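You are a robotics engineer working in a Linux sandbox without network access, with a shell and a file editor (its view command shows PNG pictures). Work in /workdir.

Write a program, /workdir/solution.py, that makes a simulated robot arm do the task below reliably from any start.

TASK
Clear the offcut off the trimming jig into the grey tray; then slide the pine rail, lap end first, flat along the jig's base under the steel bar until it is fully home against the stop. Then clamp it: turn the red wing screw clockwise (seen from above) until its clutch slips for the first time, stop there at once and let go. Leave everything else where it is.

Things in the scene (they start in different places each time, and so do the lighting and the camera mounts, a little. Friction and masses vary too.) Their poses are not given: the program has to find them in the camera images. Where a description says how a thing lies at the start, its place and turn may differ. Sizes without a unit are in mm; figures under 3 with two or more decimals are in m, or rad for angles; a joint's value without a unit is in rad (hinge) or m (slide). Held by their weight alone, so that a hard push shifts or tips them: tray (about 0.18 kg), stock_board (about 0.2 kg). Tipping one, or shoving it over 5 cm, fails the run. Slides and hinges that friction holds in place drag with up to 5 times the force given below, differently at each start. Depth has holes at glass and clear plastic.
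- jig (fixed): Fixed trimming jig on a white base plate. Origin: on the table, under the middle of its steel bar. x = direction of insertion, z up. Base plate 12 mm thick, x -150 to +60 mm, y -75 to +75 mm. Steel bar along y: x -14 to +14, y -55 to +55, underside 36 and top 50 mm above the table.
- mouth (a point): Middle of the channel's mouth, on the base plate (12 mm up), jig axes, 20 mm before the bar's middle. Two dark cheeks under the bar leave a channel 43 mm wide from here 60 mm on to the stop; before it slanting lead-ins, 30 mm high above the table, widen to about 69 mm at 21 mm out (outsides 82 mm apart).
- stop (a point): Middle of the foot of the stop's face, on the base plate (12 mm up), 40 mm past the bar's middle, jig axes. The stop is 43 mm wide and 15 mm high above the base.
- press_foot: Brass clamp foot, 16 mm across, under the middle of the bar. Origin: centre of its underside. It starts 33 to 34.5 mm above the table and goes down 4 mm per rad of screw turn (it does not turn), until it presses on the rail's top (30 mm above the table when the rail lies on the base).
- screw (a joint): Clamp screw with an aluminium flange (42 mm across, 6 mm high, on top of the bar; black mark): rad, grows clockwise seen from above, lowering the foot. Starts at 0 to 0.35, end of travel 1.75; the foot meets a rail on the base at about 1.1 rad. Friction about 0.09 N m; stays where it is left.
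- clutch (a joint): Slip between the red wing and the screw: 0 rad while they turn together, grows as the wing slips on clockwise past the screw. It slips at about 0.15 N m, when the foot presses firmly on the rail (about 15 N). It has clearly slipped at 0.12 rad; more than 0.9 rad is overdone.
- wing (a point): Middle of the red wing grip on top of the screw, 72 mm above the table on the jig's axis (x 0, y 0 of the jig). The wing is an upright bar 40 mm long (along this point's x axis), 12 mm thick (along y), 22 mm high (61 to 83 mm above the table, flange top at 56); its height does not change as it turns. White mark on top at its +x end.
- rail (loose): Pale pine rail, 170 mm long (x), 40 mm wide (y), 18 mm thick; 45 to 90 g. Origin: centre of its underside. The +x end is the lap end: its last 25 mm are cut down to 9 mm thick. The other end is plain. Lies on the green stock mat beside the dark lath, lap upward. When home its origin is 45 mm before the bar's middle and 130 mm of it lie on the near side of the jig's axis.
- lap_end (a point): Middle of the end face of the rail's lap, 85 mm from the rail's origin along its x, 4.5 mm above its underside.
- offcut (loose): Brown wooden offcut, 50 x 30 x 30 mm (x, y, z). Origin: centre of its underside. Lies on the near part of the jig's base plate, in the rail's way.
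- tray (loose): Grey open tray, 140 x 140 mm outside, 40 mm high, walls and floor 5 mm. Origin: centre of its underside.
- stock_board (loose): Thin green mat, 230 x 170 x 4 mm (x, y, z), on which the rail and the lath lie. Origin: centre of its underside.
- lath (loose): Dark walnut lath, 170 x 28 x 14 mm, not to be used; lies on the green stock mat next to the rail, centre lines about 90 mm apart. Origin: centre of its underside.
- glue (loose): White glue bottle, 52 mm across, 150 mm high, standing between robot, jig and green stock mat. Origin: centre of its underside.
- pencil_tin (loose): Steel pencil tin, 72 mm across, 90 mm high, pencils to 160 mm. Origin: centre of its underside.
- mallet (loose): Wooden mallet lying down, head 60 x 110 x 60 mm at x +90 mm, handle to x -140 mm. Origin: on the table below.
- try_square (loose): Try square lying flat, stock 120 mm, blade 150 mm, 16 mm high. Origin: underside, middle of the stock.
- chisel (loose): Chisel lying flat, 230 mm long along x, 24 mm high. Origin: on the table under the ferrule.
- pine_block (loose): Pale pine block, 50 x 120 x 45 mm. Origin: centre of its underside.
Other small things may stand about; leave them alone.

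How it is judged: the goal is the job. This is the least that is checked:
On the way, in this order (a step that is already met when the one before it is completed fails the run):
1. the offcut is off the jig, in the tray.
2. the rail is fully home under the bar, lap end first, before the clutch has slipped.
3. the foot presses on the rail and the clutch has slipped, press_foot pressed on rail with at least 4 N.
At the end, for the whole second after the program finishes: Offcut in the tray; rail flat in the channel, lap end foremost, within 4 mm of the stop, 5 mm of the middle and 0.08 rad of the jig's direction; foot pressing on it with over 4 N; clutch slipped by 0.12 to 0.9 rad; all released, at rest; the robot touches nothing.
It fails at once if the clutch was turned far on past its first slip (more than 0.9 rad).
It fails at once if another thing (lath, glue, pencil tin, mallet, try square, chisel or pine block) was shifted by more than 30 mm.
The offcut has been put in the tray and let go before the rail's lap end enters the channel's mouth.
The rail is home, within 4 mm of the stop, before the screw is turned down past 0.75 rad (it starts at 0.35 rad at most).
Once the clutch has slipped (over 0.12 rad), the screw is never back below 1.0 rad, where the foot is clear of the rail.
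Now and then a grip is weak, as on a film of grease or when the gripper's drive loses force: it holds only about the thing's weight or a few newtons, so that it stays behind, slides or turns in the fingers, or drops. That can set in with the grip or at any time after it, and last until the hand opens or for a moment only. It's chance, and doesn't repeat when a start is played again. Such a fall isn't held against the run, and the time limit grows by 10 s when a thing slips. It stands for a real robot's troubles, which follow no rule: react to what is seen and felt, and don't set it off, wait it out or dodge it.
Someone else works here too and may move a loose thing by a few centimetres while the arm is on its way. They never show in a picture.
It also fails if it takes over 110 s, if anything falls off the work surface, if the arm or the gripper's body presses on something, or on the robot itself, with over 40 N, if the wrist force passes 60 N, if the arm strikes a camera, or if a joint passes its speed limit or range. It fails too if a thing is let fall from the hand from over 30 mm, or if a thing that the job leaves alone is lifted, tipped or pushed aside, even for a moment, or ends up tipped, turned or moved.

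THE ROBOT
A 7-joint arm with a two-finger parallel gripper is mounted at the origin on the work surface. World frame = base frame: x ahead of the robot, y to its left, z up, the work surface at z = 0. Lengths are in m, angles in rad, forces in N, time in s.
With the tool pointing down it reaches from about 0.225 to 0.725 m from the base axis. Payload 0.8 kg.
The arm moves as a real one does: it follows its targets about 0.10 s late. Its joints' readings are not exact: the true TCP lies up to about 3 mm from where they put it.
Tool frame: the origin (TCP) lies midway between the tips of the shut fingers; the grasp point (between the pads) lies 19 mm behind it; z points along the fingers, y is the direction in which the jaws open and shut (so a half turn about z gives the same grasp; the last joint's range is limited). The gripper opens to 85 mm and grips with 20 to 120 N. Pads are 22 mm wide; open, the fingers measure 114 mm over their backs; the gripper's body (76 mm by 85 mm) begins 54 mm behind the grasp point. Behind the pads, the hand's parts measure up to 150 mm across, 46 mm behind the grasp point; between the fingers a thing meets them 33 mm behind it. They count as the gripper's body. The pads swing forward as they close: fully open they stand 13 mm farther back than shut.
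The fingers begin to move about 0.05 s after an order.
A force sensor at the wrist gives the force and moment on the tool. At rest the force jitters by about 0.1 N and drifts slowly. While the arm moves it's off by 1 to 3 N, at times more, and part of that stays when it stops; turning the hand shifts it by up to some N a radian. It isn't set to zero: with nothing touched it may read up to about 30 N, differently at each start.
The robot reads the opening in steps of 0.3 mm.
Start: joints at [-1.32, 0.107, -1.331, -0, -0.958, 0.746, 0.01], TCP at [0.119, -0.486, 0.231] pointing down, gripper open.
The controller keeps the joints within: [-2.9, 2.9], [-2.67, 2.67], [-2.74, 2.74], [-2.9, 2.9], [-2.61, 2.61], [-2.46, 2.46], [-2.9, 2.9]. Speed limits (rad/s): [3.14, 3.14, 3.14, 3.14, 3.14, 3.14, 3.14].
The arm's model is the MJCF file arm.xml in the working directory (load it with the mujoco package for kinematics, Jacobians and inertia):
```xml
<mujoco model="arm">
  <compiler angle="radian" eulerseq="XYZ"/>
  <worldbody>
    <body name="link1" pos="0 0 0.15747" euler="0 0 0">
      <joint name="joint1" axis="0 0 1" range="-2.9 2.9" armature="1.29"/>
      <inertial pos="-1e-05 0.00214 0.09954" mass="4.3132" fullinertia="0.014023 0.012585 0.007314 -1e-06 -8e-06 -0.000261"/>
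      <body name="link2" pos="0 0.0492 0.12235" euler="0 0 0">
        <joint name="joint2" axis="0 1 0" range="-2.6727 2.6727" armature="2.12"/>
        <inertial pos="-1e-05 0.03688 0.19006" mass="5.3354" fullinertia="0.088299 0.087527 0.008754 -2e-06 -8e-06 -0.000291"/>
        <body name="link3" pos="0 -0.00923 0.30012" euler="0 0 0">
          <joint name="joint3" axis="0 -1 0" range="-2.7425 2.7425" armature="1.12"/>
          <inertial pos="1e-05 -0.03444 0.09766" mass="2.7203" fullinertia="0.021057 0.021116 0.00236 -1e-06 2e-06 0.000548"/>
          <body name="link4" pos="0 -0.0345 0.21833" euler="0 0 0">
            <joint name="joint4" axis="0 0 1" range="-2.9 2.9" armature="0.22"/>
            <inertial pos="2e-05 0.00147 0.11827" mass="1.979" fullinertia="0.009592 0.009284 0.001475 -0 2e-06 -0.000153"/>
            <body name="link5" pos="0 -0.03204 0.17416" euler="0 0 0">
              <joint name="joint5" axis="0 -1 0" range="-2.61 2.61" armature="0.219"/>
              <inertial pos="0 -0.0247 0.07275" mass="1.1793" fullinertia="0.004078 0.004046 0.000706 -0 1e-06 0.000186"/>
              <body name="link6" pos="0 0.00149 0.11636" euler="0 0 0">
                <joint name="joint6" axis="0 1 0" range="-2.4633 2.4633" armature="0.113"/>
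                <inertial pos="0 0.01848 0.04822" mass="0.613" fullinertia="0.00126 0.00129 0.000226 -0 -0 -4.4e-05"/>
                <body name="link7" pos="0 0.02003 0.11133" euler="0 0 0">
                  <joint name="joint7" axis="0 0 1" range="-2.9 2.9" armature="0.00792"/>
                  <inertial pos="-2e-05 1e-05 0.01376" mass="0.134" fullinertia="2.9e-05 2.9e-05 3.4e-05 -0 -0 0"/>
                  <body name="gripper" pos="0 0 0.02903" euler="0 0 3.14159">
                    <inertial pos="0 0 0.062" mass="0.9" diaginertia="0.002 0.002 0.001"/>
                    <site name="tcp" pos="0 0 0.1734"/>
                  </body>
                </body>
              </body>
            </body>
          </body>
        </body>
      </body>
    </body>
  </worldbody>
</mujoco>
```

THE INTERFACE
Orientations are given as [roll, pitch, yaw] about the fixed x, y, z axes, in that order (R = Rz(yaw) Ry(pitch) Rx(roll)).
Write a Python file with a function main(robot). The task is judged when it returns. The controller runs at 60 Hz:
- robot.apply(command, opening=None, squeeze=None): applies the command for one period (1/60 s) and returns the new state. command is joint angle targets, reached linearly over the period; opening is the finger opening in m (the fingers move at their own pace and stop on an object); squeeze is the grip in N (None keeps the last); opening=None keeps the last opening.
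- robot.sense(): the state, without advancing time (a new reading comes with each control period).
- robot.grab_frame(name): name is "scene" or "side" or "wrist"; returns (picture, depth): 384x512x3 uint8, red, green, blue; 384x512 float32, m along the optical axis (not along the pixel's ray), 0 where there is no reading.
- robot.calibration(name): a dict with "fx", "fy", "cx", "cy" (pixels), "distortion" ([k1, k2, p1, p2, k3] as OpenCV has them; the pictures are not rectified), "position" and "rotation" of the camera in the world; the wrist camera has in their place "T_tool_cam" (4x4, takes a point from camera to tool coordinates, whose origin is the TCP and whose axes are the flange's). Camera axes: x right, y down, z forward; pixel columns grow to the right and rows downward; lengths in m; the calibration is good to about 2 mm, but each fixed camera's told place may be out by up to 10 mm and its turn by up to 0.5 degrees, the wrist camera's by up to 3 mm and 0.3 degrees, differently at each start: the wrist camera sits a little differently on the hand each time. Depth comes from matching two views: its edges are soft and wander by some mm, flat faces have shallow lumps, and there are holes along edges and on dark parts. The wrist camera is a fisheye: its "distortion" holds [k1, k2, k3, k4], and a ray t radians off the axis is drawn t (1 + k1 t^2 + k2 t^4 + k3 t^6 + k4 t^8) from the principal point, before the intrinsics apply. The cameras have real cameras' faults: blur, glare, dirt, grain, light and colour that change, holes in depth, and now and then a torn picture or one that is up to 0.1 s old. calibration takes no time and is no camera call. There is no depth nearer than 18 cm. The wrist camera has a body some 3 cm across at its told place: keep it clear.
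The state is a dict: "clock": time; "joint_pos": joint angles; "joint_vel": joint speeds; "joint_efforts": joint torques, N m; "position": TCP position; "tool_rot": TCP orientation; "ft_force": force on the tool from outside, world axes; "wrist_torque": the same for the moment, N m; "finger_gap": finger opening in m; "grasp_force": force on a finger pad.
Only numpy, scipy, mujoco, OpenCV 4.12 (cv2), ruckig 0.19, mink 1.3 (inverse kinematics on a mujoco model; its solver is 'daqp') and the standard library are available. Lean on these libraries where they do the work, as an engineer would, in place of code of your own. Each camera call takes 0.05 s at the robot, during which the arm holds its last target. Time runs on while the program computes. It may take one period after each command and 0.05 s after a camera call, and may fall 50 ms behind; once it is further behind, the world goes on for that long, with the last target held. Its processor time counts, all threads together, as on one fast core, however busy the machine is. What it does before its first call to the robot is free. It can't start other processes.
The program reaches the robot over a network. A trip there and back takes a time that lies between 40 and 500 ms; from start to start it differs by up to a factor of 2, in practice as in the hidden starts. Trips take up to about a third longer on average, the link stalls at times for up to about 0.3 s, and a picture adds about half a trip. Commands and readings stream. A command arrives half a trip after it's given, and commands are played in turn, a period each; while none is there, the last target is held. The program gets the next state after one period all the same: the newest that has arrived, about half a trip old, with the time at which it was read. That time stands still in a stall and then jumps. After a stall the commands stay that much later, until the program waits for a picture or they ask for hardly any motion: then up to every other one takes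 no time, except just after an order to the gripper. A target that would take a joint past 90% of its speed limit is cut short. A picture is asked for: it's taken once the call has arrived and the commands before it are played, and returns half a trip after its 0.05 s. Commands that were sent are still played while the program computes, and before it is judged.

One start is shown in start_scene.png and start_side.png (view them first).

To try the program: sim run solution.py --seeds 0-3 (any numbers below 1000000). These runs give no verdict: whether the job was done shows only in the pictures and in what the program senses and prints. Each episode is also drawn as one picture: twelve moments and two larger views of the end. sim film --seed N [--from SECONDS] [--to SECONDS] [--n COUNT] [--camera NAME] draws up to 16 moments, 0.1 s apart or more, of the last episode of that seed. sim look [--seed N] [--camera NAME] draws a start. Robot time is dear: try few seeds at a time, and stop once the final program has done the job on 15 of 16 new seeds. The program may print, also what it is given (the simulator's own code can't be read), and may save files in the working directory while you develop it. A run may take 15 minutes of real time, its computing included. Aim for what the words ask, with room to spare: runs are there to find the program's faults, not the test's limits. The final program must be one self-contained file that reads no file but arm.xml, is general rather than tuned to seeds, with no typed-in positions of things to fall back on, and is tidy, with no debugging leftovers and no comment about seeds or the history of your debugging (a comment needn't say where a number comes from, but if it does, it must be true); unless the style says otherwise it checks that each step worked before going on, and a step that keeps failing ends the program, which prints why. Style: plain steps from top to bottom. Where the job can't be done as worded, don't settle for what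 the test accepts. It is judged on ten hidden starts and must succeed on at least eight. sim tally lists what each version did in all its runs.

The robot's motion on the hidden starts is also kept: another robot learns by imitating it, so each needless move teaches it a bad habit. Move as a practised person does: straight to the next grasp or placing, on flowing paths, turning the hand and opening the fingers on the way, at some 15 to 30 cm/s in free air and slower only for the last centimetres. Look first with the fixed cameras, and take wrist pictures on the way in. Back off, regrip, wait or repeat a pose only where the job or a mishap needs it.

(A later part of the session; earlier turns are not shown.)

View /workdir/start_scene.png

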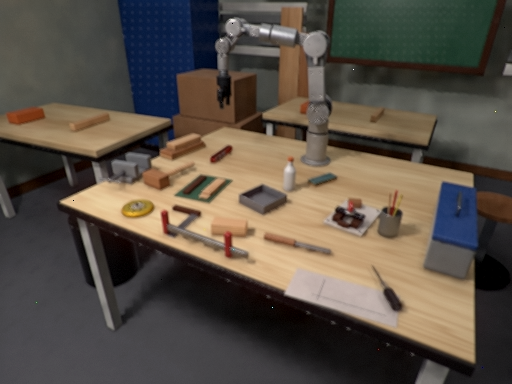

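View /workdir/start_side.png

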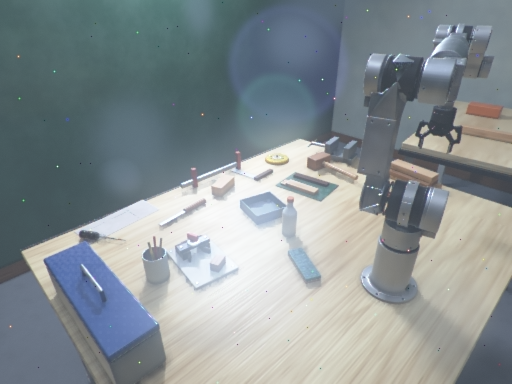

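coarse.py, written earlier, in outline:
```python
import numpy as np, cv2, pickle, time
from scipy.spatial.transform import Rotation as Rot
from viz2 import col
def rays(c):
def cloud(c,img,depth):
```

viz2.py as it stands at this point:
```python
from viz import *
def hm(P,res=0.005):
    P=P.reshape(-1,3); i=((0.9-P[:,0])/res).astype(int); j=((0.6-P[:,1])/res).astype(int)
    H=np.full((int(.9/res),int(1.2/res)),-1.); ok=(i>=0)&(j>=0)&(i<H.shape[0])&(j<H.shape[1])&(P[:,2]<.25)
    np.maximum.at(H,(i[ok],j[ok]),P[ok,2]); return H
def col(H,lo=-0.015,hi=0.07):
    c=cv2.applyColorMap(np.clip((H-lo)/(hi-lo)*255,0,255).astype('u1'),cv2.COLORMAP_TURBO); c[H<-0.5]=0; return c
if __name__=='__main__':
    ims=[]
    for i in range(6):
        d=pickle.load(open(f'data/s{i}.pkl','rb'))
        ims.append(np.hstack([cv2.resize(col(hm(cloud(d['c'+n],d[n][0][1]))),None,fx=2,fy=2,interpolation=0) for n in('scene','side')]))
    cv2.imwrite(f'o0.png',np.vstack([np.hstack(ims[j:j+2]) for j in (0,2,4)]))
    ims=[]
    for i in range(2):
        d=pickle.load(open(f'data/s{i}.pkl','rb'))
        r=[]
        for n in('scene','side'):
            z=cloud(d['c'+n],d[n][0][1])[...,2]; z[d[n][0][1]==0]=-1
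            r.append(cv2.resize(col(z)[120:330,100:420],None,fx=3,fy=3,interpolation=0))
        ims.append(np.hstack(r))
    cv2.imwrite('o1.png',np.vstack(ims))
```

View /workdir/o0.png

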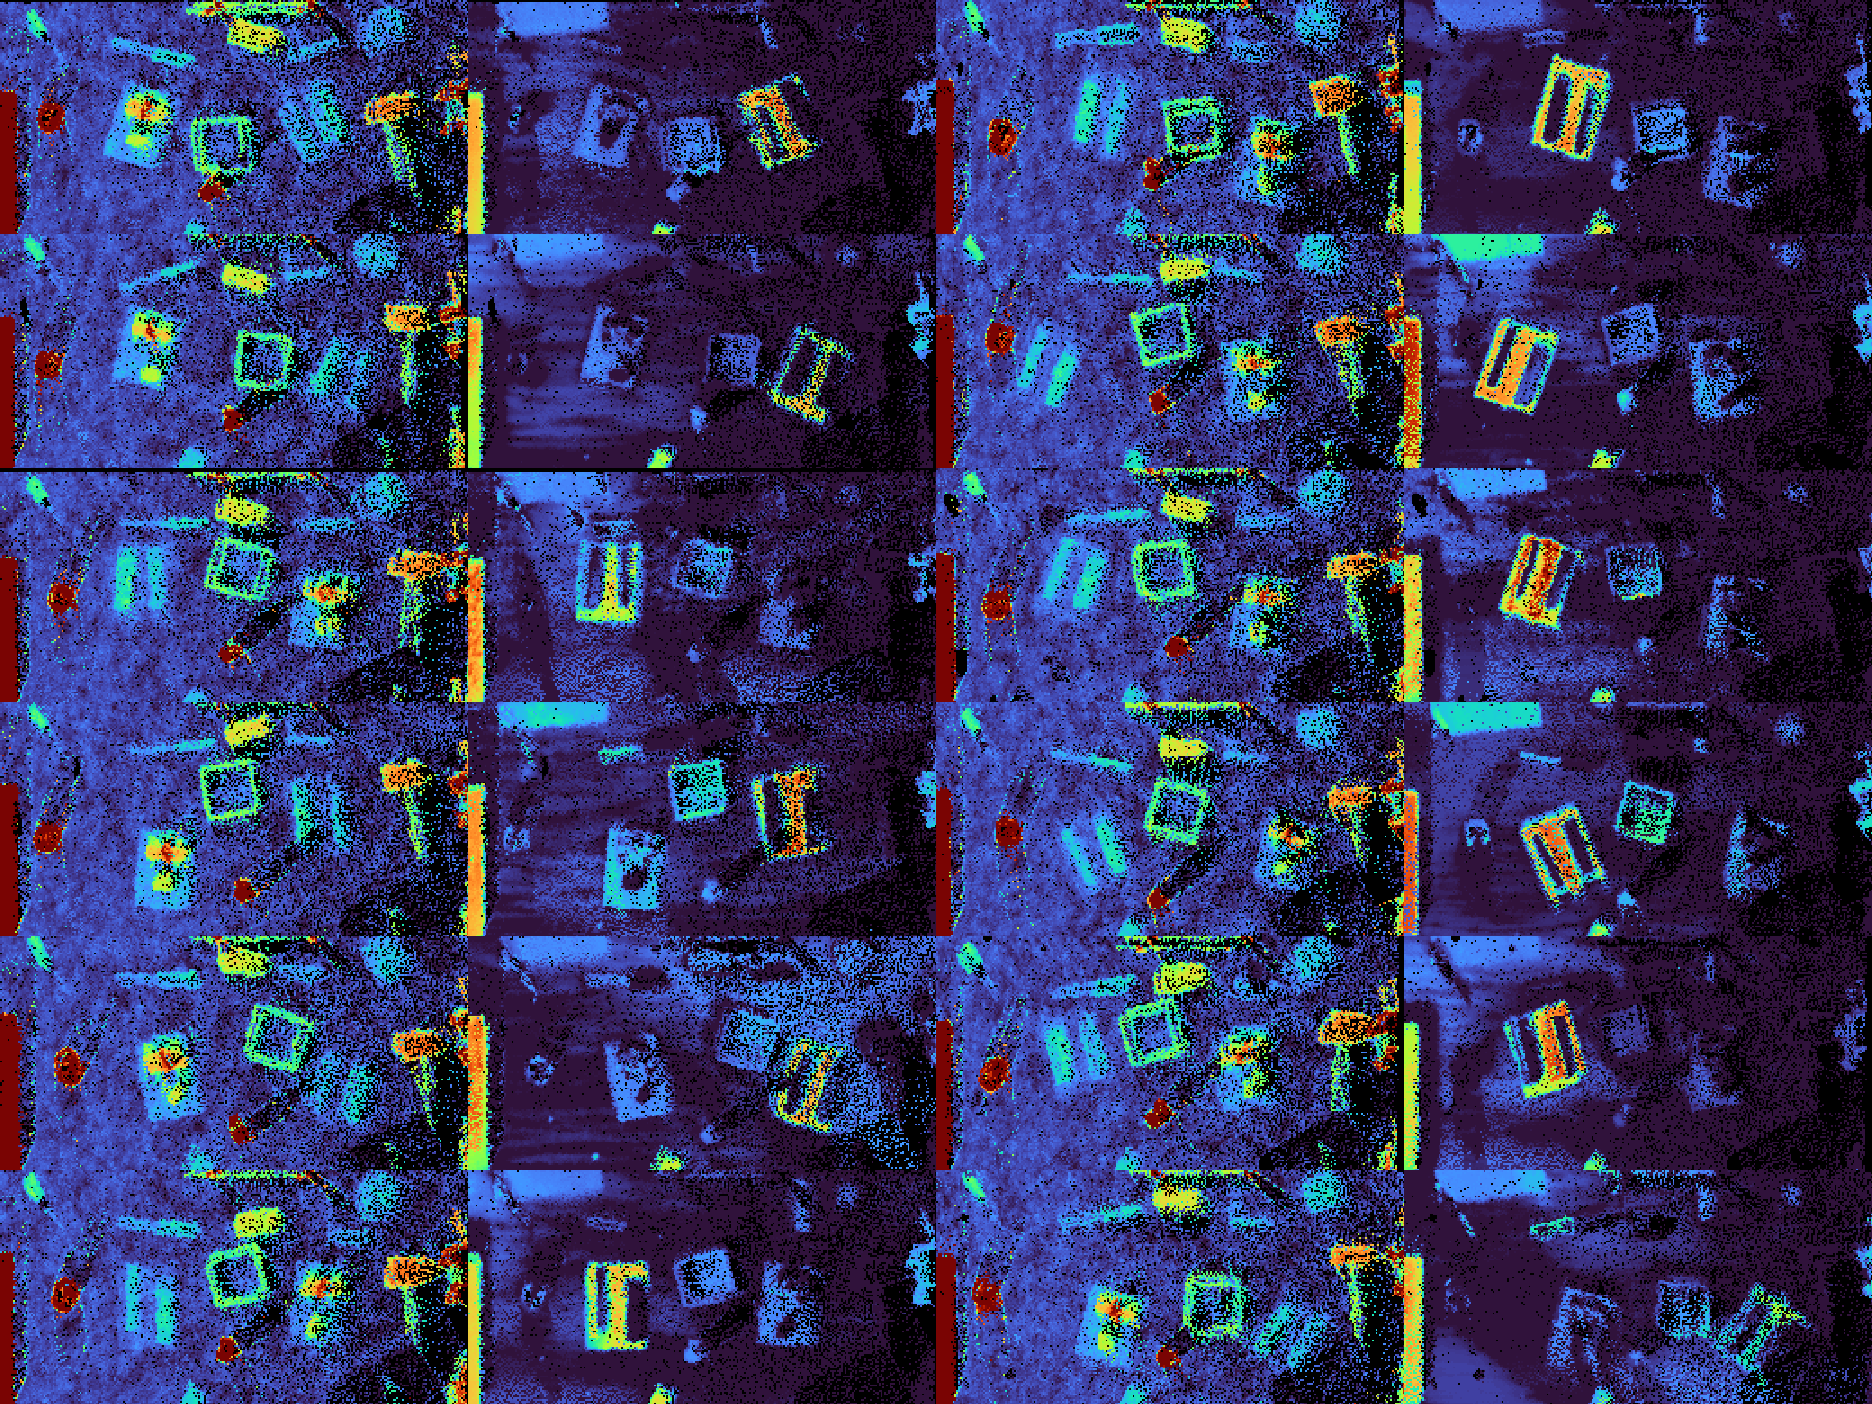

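```bash
cd /workdir; cat > lib0.py <<'E'
import numpy as np, cv2, mujoco, mink, ruckig, pickle, time
from scipy.spatial.transform import Rotation as Rot
from scipy.ndimage import gaussian_filter1d
DT=1/60
def down(yaw): return Rot.from_euler('xyz',[np.pi,0,yaw])
class Arm:
    def __init__(s,robot):
        s.model=mujoco.MjModel.from_xml_path('arm.xml'); s.cfg=mink.Configuration(s.model)
        s.task=mink.FrameTask('tcp','site',1.,.3,lm_damping=1e-3); s.post=mink.PostureTask(s.model,cost=np.array([0,0,0,.01,.003,.003,0]))
        s.robot=robot; s.state=robot.sense(); s.cfg.update(np.array(s.state['joint_pos'])); s.post.set_target(s.cfg.q.copy())
        T=s.cfg.get_transform_frame_to_world('tcp','site'); s.p=T.translation().copy(); s.yaw=s.state['tool_rot'][2]; s.log=[]
    def step(s,p,yaw,opening=None,squeeze=None):
        s.task.set_target(mink.SE3.from_rotation_and_translation(mink.SO3.from_matrix(down(yaw).as_matrix()),p))
        for _ in range(2): s.cfg.integrate_inplace(mink.solve_ik(s.cfg,[s.task,s.post],DT,'daqp',damping=1e-8),DT)
        s.p,s.yaw=np.array(p),yaw
        s.state=s.robot.apply(s.cfg.q.copy(),opening,squeeze); s.log.append((s.p,yaw,s.cfg.q.copy(),s.state))
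    def move(s,pts,yaw,speed=.28,opening=None):
        pts=np.vstack([s.p,pts]); L=np.r_[0,np.cumsum(np.linalg.norm(np.diff(pts,axis=0),axis=1))]
        u=np.linspace(0,L[-1],200); c=np.stack([np.interp(u,L,x) for x in pts.T],1)
        c=gaussian_filter1d(np.pad(c,((199,199),(0,0)),mode='reflect',reflect_type='odd'),min(.015/L[-1]*200,40),axis=0)[199:-199]
        inp=ruckig.InputParameter(1); inp.target_position=[L[-1]]; inp.max_velocity=[speed]; inp.max_acceleration=[.7]; inp.max_jerk=[4.]
        tr=ruckig.Trajectory(1); ruckig.Ruckig(1).calculate(inp,tr); y0=s.yaw
        for t in np.arange(DT,tr.duration+DT,DT):
            a=tr.at_time(min(t,tr.duration))[0][0]
            s.step(np.array([np.interp(a,u,x) for x in c.T]),y0+(yaw-y0)*a/L[-1],opening)
U,V=np.meshgrid(np.arange(512.),np.arange(384.))
from coarse import cloud,hmap,CELL
def render(boxes,yaw,cell,half):
    g=np.arange(-half,half+1)*cell; X,Y=np.meshgrid(g,g,indexing='ij'); c,s=np.cos(yaw),np.sin(yaw)
    x,y=c*X+s*Y,-s*X+c*Y; T=np.full(X.shape,np.nan,'f4')
    for x0,x1,y0,y1,h in boxes: T[(x>=x0/1e3)&(x<=x1/1e3)&(y>=y0/1e3)&(y<=y1/1e3)]=h/1e3
    return T
JIG=[(-165,75,-90,90,0),(-150,60,-75,75,12),(-130,-50,-35,35,np.nan),(-41,40,-35,35,28),(-14,14,-55,55,50),(-15,15,-15,15,70)]
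TRAY=[(-90,90,-90,90,0),(-75,75,-75,75,35),(-58,58,-58,58,6)]
MAT=[(-130,130,-100,100,0),(-115,115,-85,85,20),(-90,90,-67,-23,np.nan),(-90,90,23,67,np.nan)]
def match(H,boxes,yaws,half):
    W=(H>-.5).astype('f4'); best=(-1e9,)
    f=lambda a,k: cv2.filter2D(a,-1,k.astype('f4'),borderType=cv2.BORDER_CONSTANT)
    H=H*W
    for yaw in yaws:
        T=render(boxes,yaw,CELL,half); M=~np.isnan(T); T=np.where(M,T-np.nanmean(T),0)
        n=f(W,M)+1; h=f(H,M); t=f(W,T)
        S=(f(H,T)-h*t/n)/np.sqrt(np.maximum(f(H*H,M)-h*h/n,0)+n*.004**2)/np.sqrt(np.maximum(f(W,T*T)-t*t/n,1e-6))*np.minimum(n/M.sum()/.4,1)
        i,j=np.unravel_index(S.argmax(),S.shape)
        if S[i,j]>best[0]: best=(S[i,j],(i+.5)*CELL,(j+.5)*CELL-.65,yaw)
    return np.array(best)
def survey(d):
    C=[cloud(d['c'+n],*d[n][0]) for n in('scene','side')]
    P=np.vstack([c[0] for c in C]); H=hmap(P,P[:,2]); G=[]
    for p,rgb in C:
        l=np.log(rgb+8.); g=l[:,1]-l[:,0]; G.append(np.clip(g-np.median(g),0,.4)/20)
    G=hmap(P,np.hstack(G))
    return match(np.minimum(H,.08),JIG,np.arange(-3.1,3.1,.1),38),match(np.minimum(H,.05),TRAY,np.arange(-.8,.8,.1),26),match(G,MAT,np.arange(-1.6,1.6,.1),34)
if __name__=='__main__':
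    np.set_printoptions(precision=3,suppress=True)
    for i in range(12):
        t=time.time(); print(i,*survey(pickle.load(open(f'data/s{i}.pkl','rb'))),round(time.time()-t,2))
E
python lib0.py
cat > survey.py <<'E'
import sys; sys.path.insert(0,'/workdir')
from lib0 import *
def main(robot):
    a=Arm(robot); d={}
    for n in ('scene','side'): d[n]=[robot.grab_frame(n)]; d['c'+n]=robot.calibration(n)
    d['cwrist']=robot.calibration('wrist')
    jig,tray,mat=survey(d); d['w']=[]; d['coarse']=(jig,tray,mat)
    def at(o,x,y,z): c,s=np.cos(o[3]),np.sin(o[3]); return np.array([o[1]+c*x-s*y,o[2]+s*x+c*y,z])
    def go(p,yaw,op=None):
        a.move([[*a.p[:2],.22],[*p[:2],.22],p],yaw,opening=op)
        f=robot.grab_frame('wrist'); s1=robot.sense()
        for i in range(15): a.step(a.p,a.yaw)
        d['w'].append((f,s1,a.state,a.p,a.yaw))
    go(at(jig,-.115,0,.11),jig[3])
    go(at(jig,-.02,0,.125),jig[3],.04)
    go(at(tray,-.02,0,.11),0,.03)
    go(at(mat,-.04,.045,.09),mat[3],.07)
    d['log']=a.log
    pickle.dump(d,open('data/v_%d.pkl'%int(time.time()*1000),'wb'))
E
sim run survey.py --seeds 0-2
```

```text
0 [ 0.776  0.593  0.247 -0.3  ] [ 0.423  0.492  0.017 -0.   ] [ 0.461  0.562 -0.218  0.3  ] 2.62
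1 [0.742 0.517 0.473 1.9  ] [ 0.499  0.552 -0.062  0.1  ] [ 0.524  0.588  0.188 -0.3  ] 2.74
2 [ 0.777  0.628  0.233 -0.2  ] [ 0.596  0.547 -0.083 -0.   ] [ 0.462  0.508 -0.302 -0.4  ] 2.77
3 [ 0.789  0.542 -0.233  0.1  ] [0.578 0.623 0.017 0.2  ] [ 0.676  0.532  0.338 -0.3  ] 2.7
4 [ 0.776  0.552 -0.263 -0.1  ] [ 0.468  0.618 -0.027 -0.3  ] [ 0.494  0.583  0.262 -0.1  ] 2.1
5 [ 0.74   0.542 -0.268 -0.2  ] [0.476 0.618 0.017 0.1  ] [ 0.656  0.588  0.272 -0.3  ] 2.7
6 [ 0.816  0.482  0.188 -0.1  ] [0.629 0.657 0.012 0.2  ] [ 0.551  0.588 -0.242  0.2  ] 2.76
7 [ 0.747  0.527 -0.333 -0.2  ] [ 0.508  0.603 -0.017 -0.3  ] [0.604 0.487 0.213 0.4  ] 2.62
8 [0.749 0.537 0.457 1.9  ] [ 0.484  0.613 -0.133 -0.3  ] [0.489 0.562 0.632 0.   ] 2.03
9 [0.745 0.517 0.487 1.1  ] [0.451 0.633 0.062 0.3  ] [0.498 0.588 0.247 0.2  ] 2.3
10 [ 0.764  0.578 -0.242  0.1  ] [ 0.548  0.608 -0.008  0.2  ] [0.591 0.522 0.238 0.   ] 2.31
11 [ 0.798  0.508  0.152 -0.3  ] [ 0.322  0.522 -0.113 -0.   ] [ 0.434  0.547  0.642 -0.1  ] 2.31
seed 0: ran (15.44 s, 1.11 s of it while the program computed)
  peaks (forces smoothed over 0.04 s; joint_speed as a share of its limit): {'wrist_N': 2.71, 'joint_speed': 0.33}
seed 1: ran (17.47 s, 1.12 s of it while the program computed)
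  peaks (forces smoothed over 0.04 s; joint_speed as a share of its limit): {'wrist_N': 2.88, 'joint_speed': 0.45}
seed 2: ran (15.73 s, 1.02 s of it while the program computed)
  peaks (forces smoothed over 0.04 s; joint_speed as a share of its limit): {'wrist_N': 3.52, 'joint_speed': 0.38}; upsets: ['tray was moved 19 mm at 10.7 s']
seed 0 drawn, picture: /workdir/pics/film_15_0.png
seed 1 drawn, picture: /workdir/pics/film_15_1.png
seed 2 drawn, picture: /workdir/pics/film_15_2.png
3 run
```

```bash
cd /workdir; i=0; for f in $(ls data/v_*); do mv $f data/v$i.pkl; i=$((i+1)); done
cat > viz3.py <<'E'
import pickle,cv2,numpy as np
from viz2 import col
np.set_printoptions(precision=4,suppress=True)
for k in (0,2):
    d=pickle.load(open(f'data/v{k}.pkl','rb'))
    cv2.imwrite(f'o{k}.png',np.vstack([np.hstack([cv2.resize(w[0][0][:300,80:430,::-1],None,fx=2.5,fy=2.5,interpolation=cv2.INTER_CUBIC) for w in d['w'][j:j+2]]) for j in (0,2)]))
    for f,s1,s2,p,yaw in d['w']: print(p,s1['position']-p,s2['position']-p,s2['tool_rot']-[0,0,yaw],s2['ft_force'],s2['wrist_torque'],s2['finger_gap'])
    print(d['log'][-1][2])
d=pickle.load(open(f'data/v0.pkl','rb'))
cv2.imwrite('o1.png',np.vstack([np.hstack([cv2.resize(col(w[0][1]-(w[0][1]==0),.17,.32)[:300,80:430],None,fx=2,fy=2,interpolation=0) for w in d['w'][j:j+2]]) for j in (0,2)]))
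E
python viz3.py
```

View /workdir/o0.png

View /workdir/o2.png

View /workdir/o1.png

```text
[0.4798 0.2703 0.11  ] [0.0005 0.0006 0.0011] [0.0002 0.0004 0.0007] [-3.1407 -0.0011  0.0005] [ 0.518   4.0231 -7.8704] [0.0711 0.0152 0.0178] 0.085374
[0.5729 0.2515 0.125 ] [ 0.0007 -0.0001  0.0015] [ 0.0003 -0.0001  0.0008] [-3.1411 -0.0011 -0.0002] [ 0.5899  3.9271 -7.7669] [0.0685 0.0119 0.0153] 0.039897
[0.4725 0.0175 0.11  ] [0.0011 0.0007 0.0021] [0.0004 0.0002 0.0006] [-3.1412 -0.0012  0.0001] [ 0.4141  4.0362 -8.0949] [0.0608 0.008  0.0127] 0.030132
[ 0.511  -0.1863  0.09  ] [ 0.0008 -0.0009  0.0016] [ 0.0004 -0.0003  0.0008] [ 3.1406 -0.0009 -0.    ] [ 0.1194  3.39   -7.7658] [ 0.0458 -0.02   -0.0016] 0.07002900000000001
[-0.3404  0.3147 -1.4202  0.     -0.8267  0.58   -0.6404]
[0.503  0.3542 0.11  ] [-0.0001  0.0008  0.0001] [-0.      0.0003 -0.0002] [-3.1414  0.0002  0.0004] [-0.3426 -2.811  -1.5985] [-0.0406  0.0164 -0.0118] 0.085374
[0.5191 0.4478 0.125 ] [ 0.0014 -0.0005  0.0017] [ 0.0005 -0.0003  0.0008] [ 3.1408 -0.0006 -0.0006] [-0.1661 -2.5171 -2.2357] [-0.0513  0.0091 -0.0003] 0.039897
[ 0.5326 -0.0595  0.11  ] [0.0013 0.0007 0.0022] [0.0004 0.0004 0.0005] [-3.141  -0.0011  0.    ] [ 0.9614 -2.9834 -1.7395] [-0.0056  0.0297 -0.0373] 0.030132
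[0.5722 0.2345 0.09  ] [ 0.0013 -0.0006  0.0013] [ 0.0004 -0.0001  0.0007] [-3.1411 -0.0011 -0.0003] [ 1.2043 -3.3441 -2.0455] [ 0.0038  0.0197 -0.0462] 0.07002900000000001
[ 0.3972  0.5626 -1.0976  0.     -0.8634  0.618   0.5972]
```

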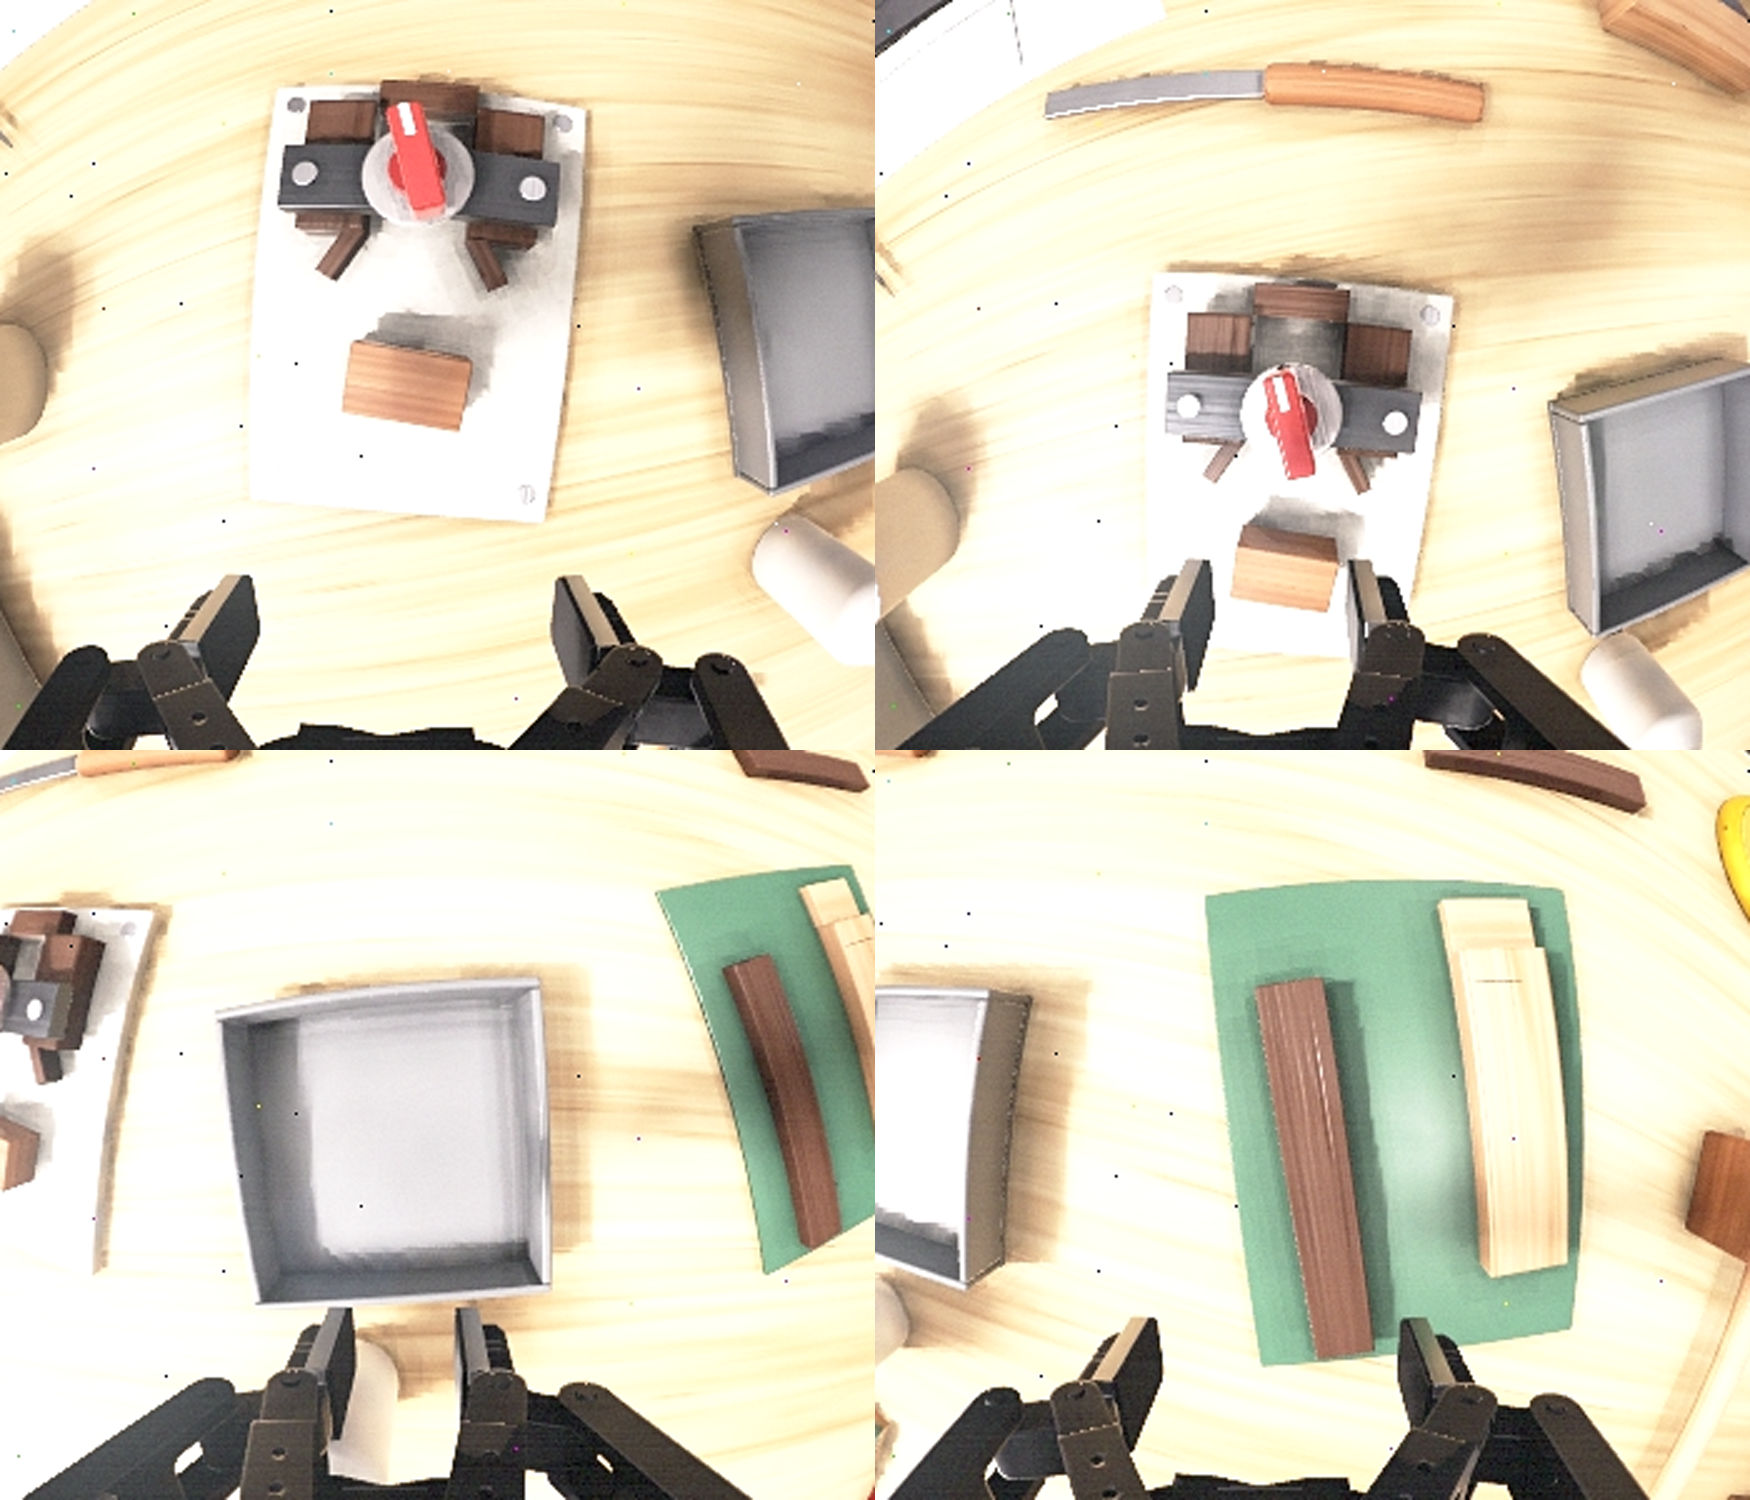

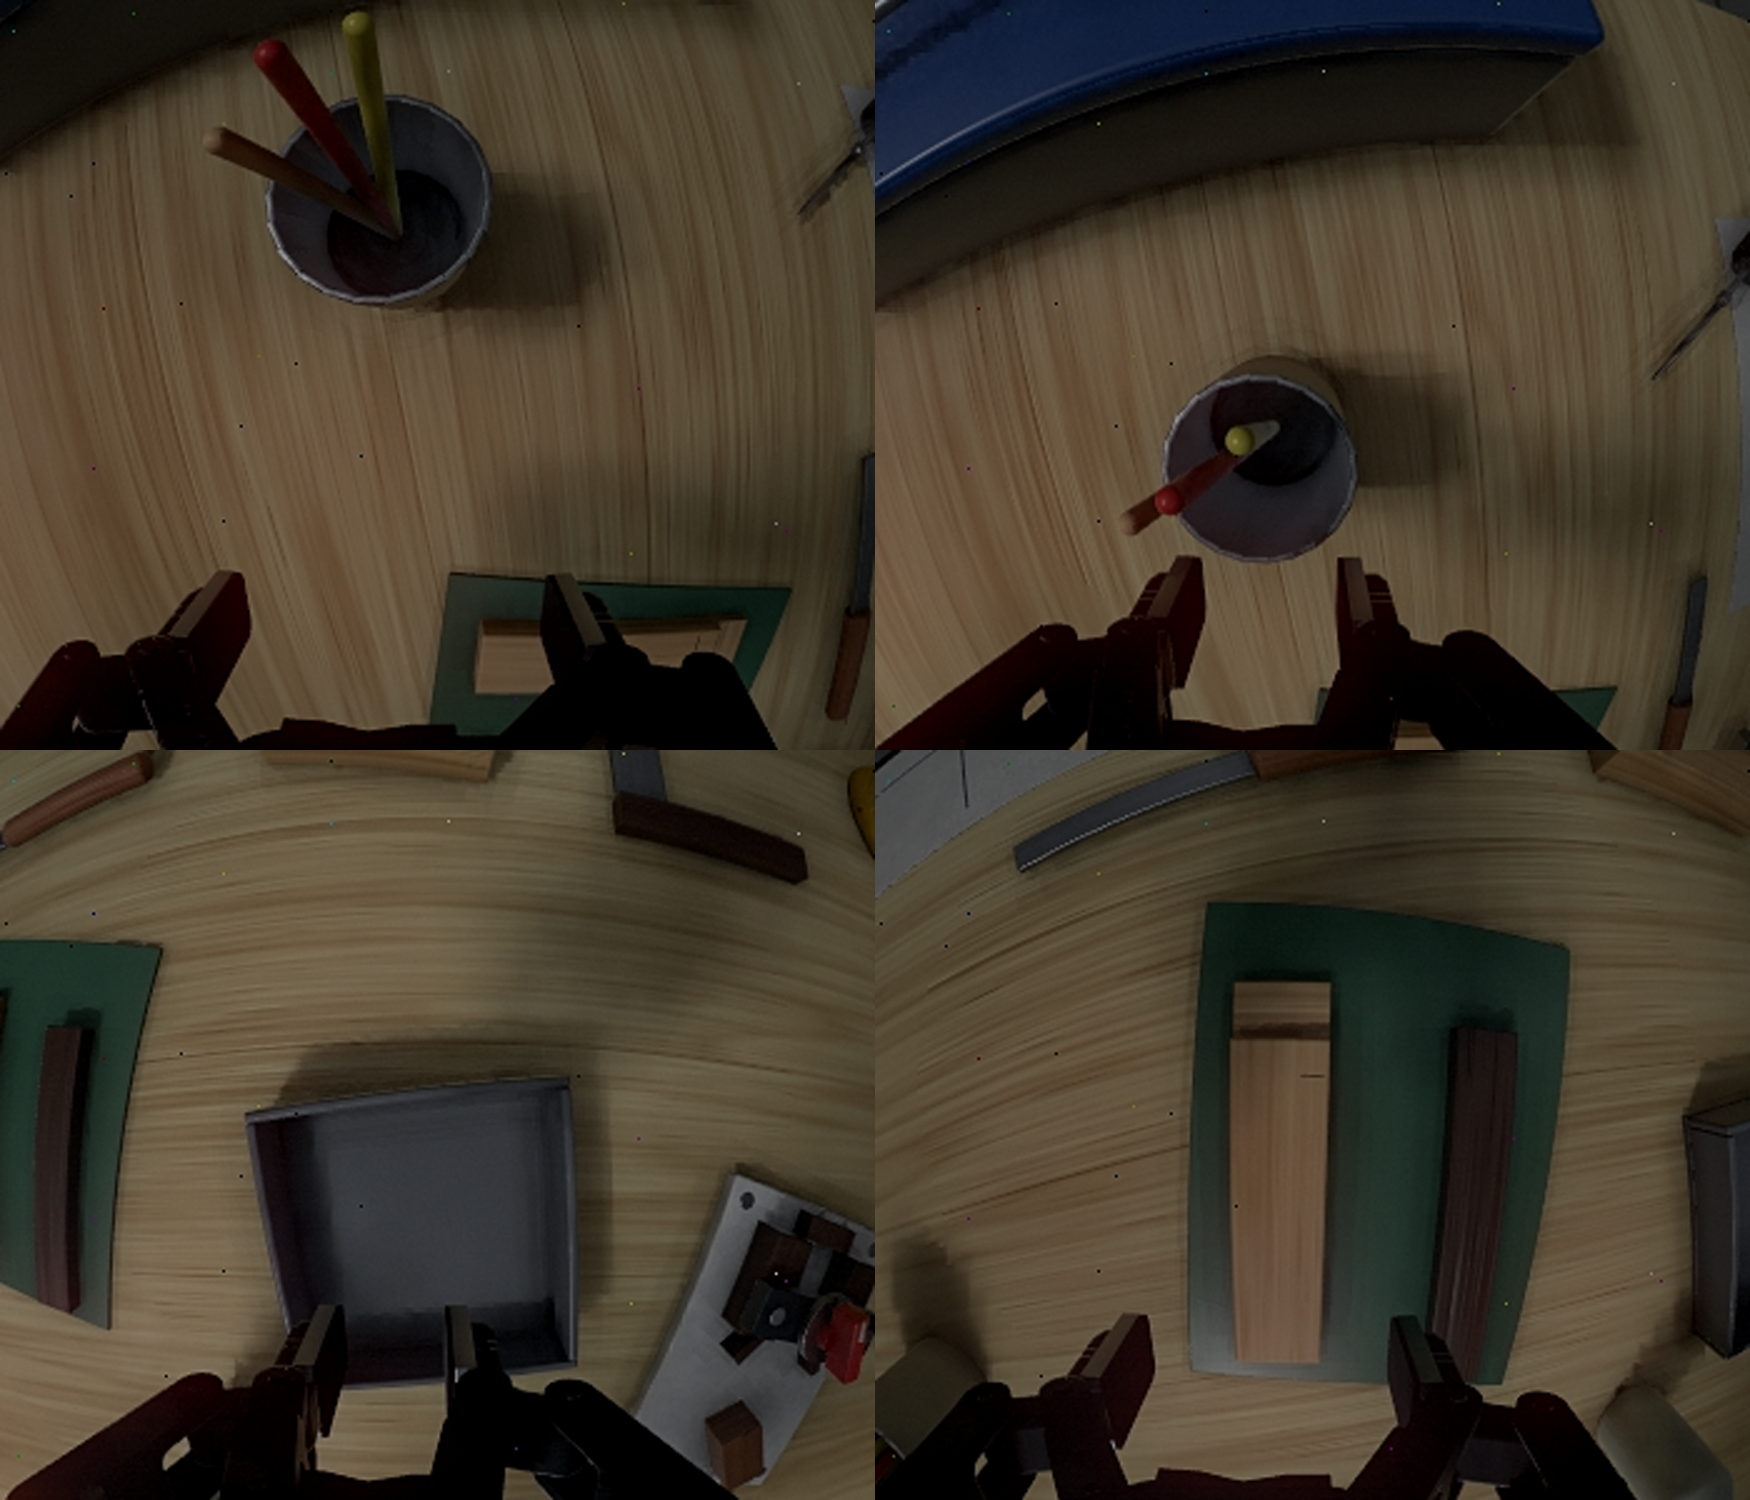

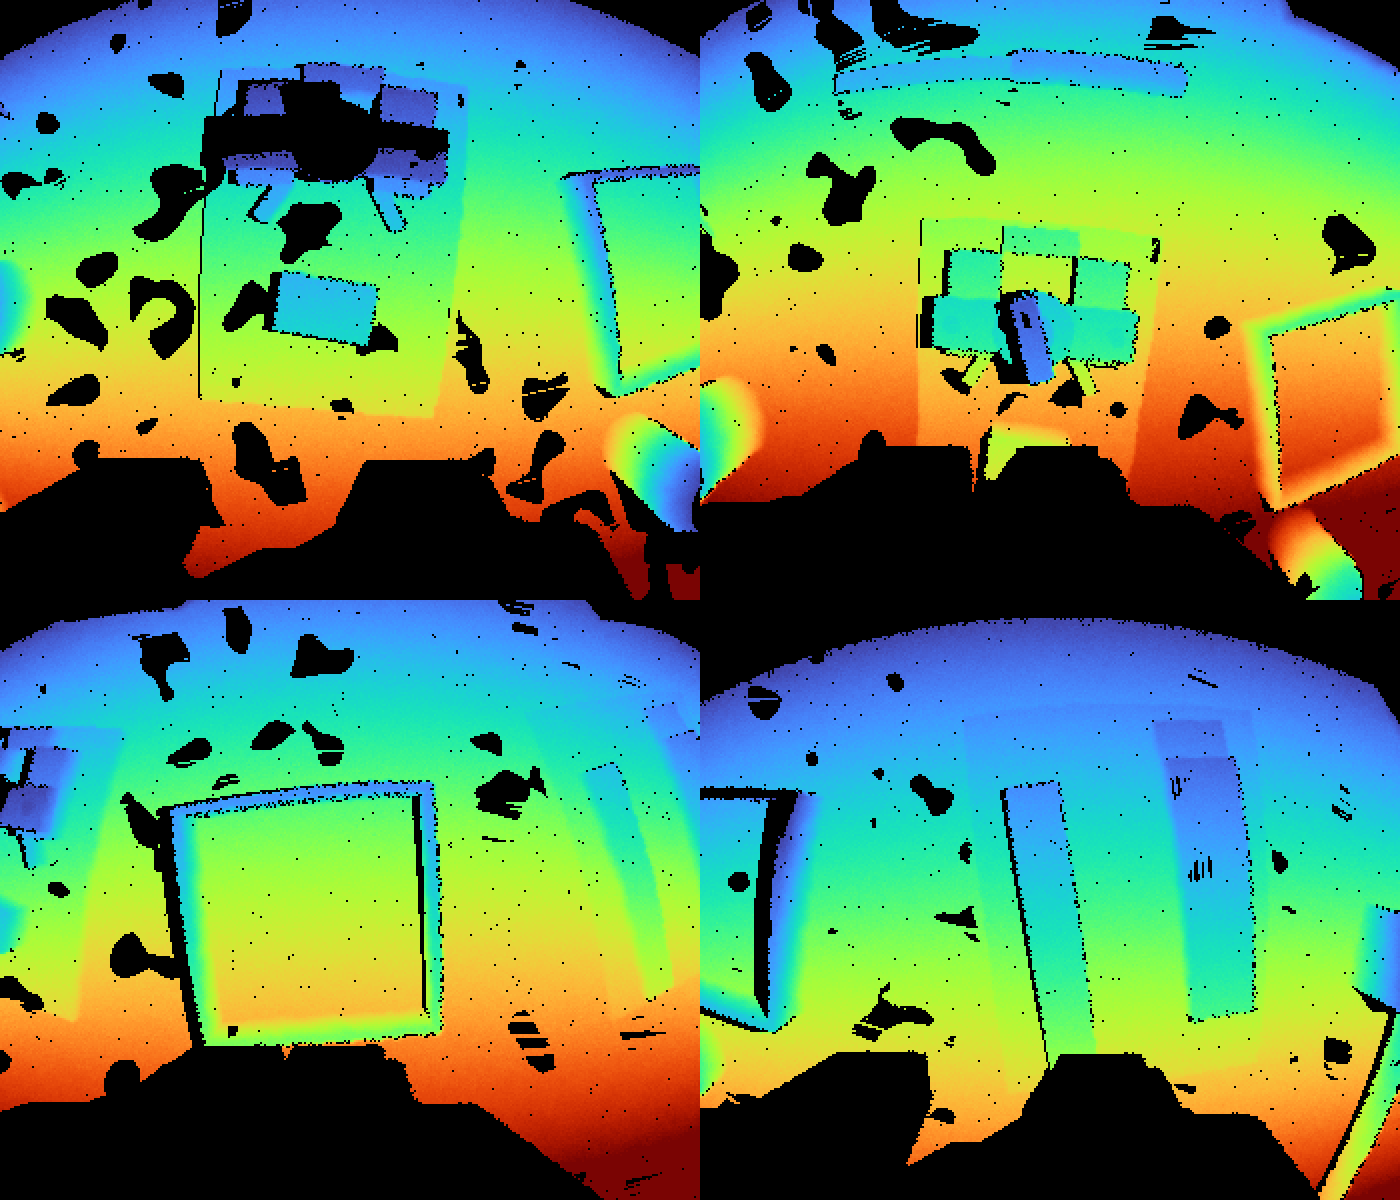

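```bash
cd /workdir; cat > viz4.py <<'E'
import pickle,cv2,numpy as np
from scipy.spatial.transform import Rotation as Rot
from viz2 import col
def cam(d,k):
    c=d['cwrist']; s=d['w'][k][1]; T=np.eye(4); T[:3,:3]=Rot.from_euler('xyz',s['tool_rot']).as_matrix(); T[:3,3]=s['position']
    return T@c['T_tool_cam'],np.array([[c['fx'],0,c['cx']],[0,c['fy'],c['cy']],[0,0,1]]),c['distortion']
U,V=np.meshgrid(np.arange(512.),np.arange(384.))
rows=[]
for f in (0,1):
    d=pickle.load(open(f'data/v{f}.pkl','rb')); j=d['coarse'][0]; row=[]
    for k in range(4):
        T,K,D=cam(d,k); n=cv2.fisheye.undistortPoints(np.stack([U,V],-1).reshape(-1,1,2),K,D).reshape(-1,2)
        dep=d['w'][k][0][1].ravel(); P=(np.c_[n,np.ones(len(n))]*dep[:,None])@T[:3,:3].T+T[:3,3]
        ok=(dep>0)&(dep<.4)&(abs(P[:,2])<.01); z0=np.median(P[ok,2]); ok&=abs(P[:,2]-z0)<.003
        print(f,k,z0,np.linalg.lstsq(np.c_[np.ones(ok.sum()),P[ok,:2]-T[:2,3]],P[ok,2],rcond=None)[0])
        if k<2:
          R=Rot.from_euler('z',j[3]).as_matrix()
          Q=(P-[j[1],j[2],z0])@R; Q=Q[dep>0]; i=((.08-Q[:,0])/.0015).astype(int); jj=((.1-Q[:,1])/.0015).astype(int); H=np.full((160,134),-1.); o=(i>=0)&(jj>=0)&(i<160)&(jj<134); np.maximum.at(H,(i[o],jj[o]),Q[o,2])
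          X,Y=np.meshgrid(.08-np.arange(720)/3000,.1-np.arange(600)/3000,indexing='ij')
          W=np.stack([X,Y,X*0+.036],-1).reshape(-1,3)@R.T+[j[1],j[2],0]
          uv=cv2.fisheye.projectPoints(((W-T[:3,3])@T[:3,:3])[None],np.zeros(3),np.zeros(3),K,D)[0].reshape(720,600,2).astype('f4')
          row.append(cv2.remap(d['w'][k][0][0],uv[...,0],uv[...,1],cv2.INTER_CUBIC)[...,::-1])
          if k==1: row.append(cv2.resize(col(H,0,.085),(600,720),interpolation=0))
    rows.append(np.hstack(row))
cv2.imwrite('o0.png',np.vstack(rows))
E
python viz4.py
```

View /workdir/o0.png

```text
0 0 -0.0010426094601083957 [-0.00102177  0.00120912  0.00380134]
0 1 -0.0016934188897227975 [-1.60000893e-03  2.11199778e-05  4.60223457e-03]
0 2 -0.0028197256611551813 [-0.00294198 -0.00069176  0.00364868]
0 3 -0.0011301146509604676 [-0.00128882 -0.00095118  0.00361162]
1 0 -0.0023097606126246673 [-0.00246865  0.00110063 -0.00046136]
1 1 -0.003135245422756533 [-0.00326221  0.00090972 -0.00064419]
1 2 -0.0033874656978211126 [-0.00372406  0.00057165 -0.00165866]
1 3 -0.00237981383802921 [-0.00259577  0.00068545 -0.00157625]
```

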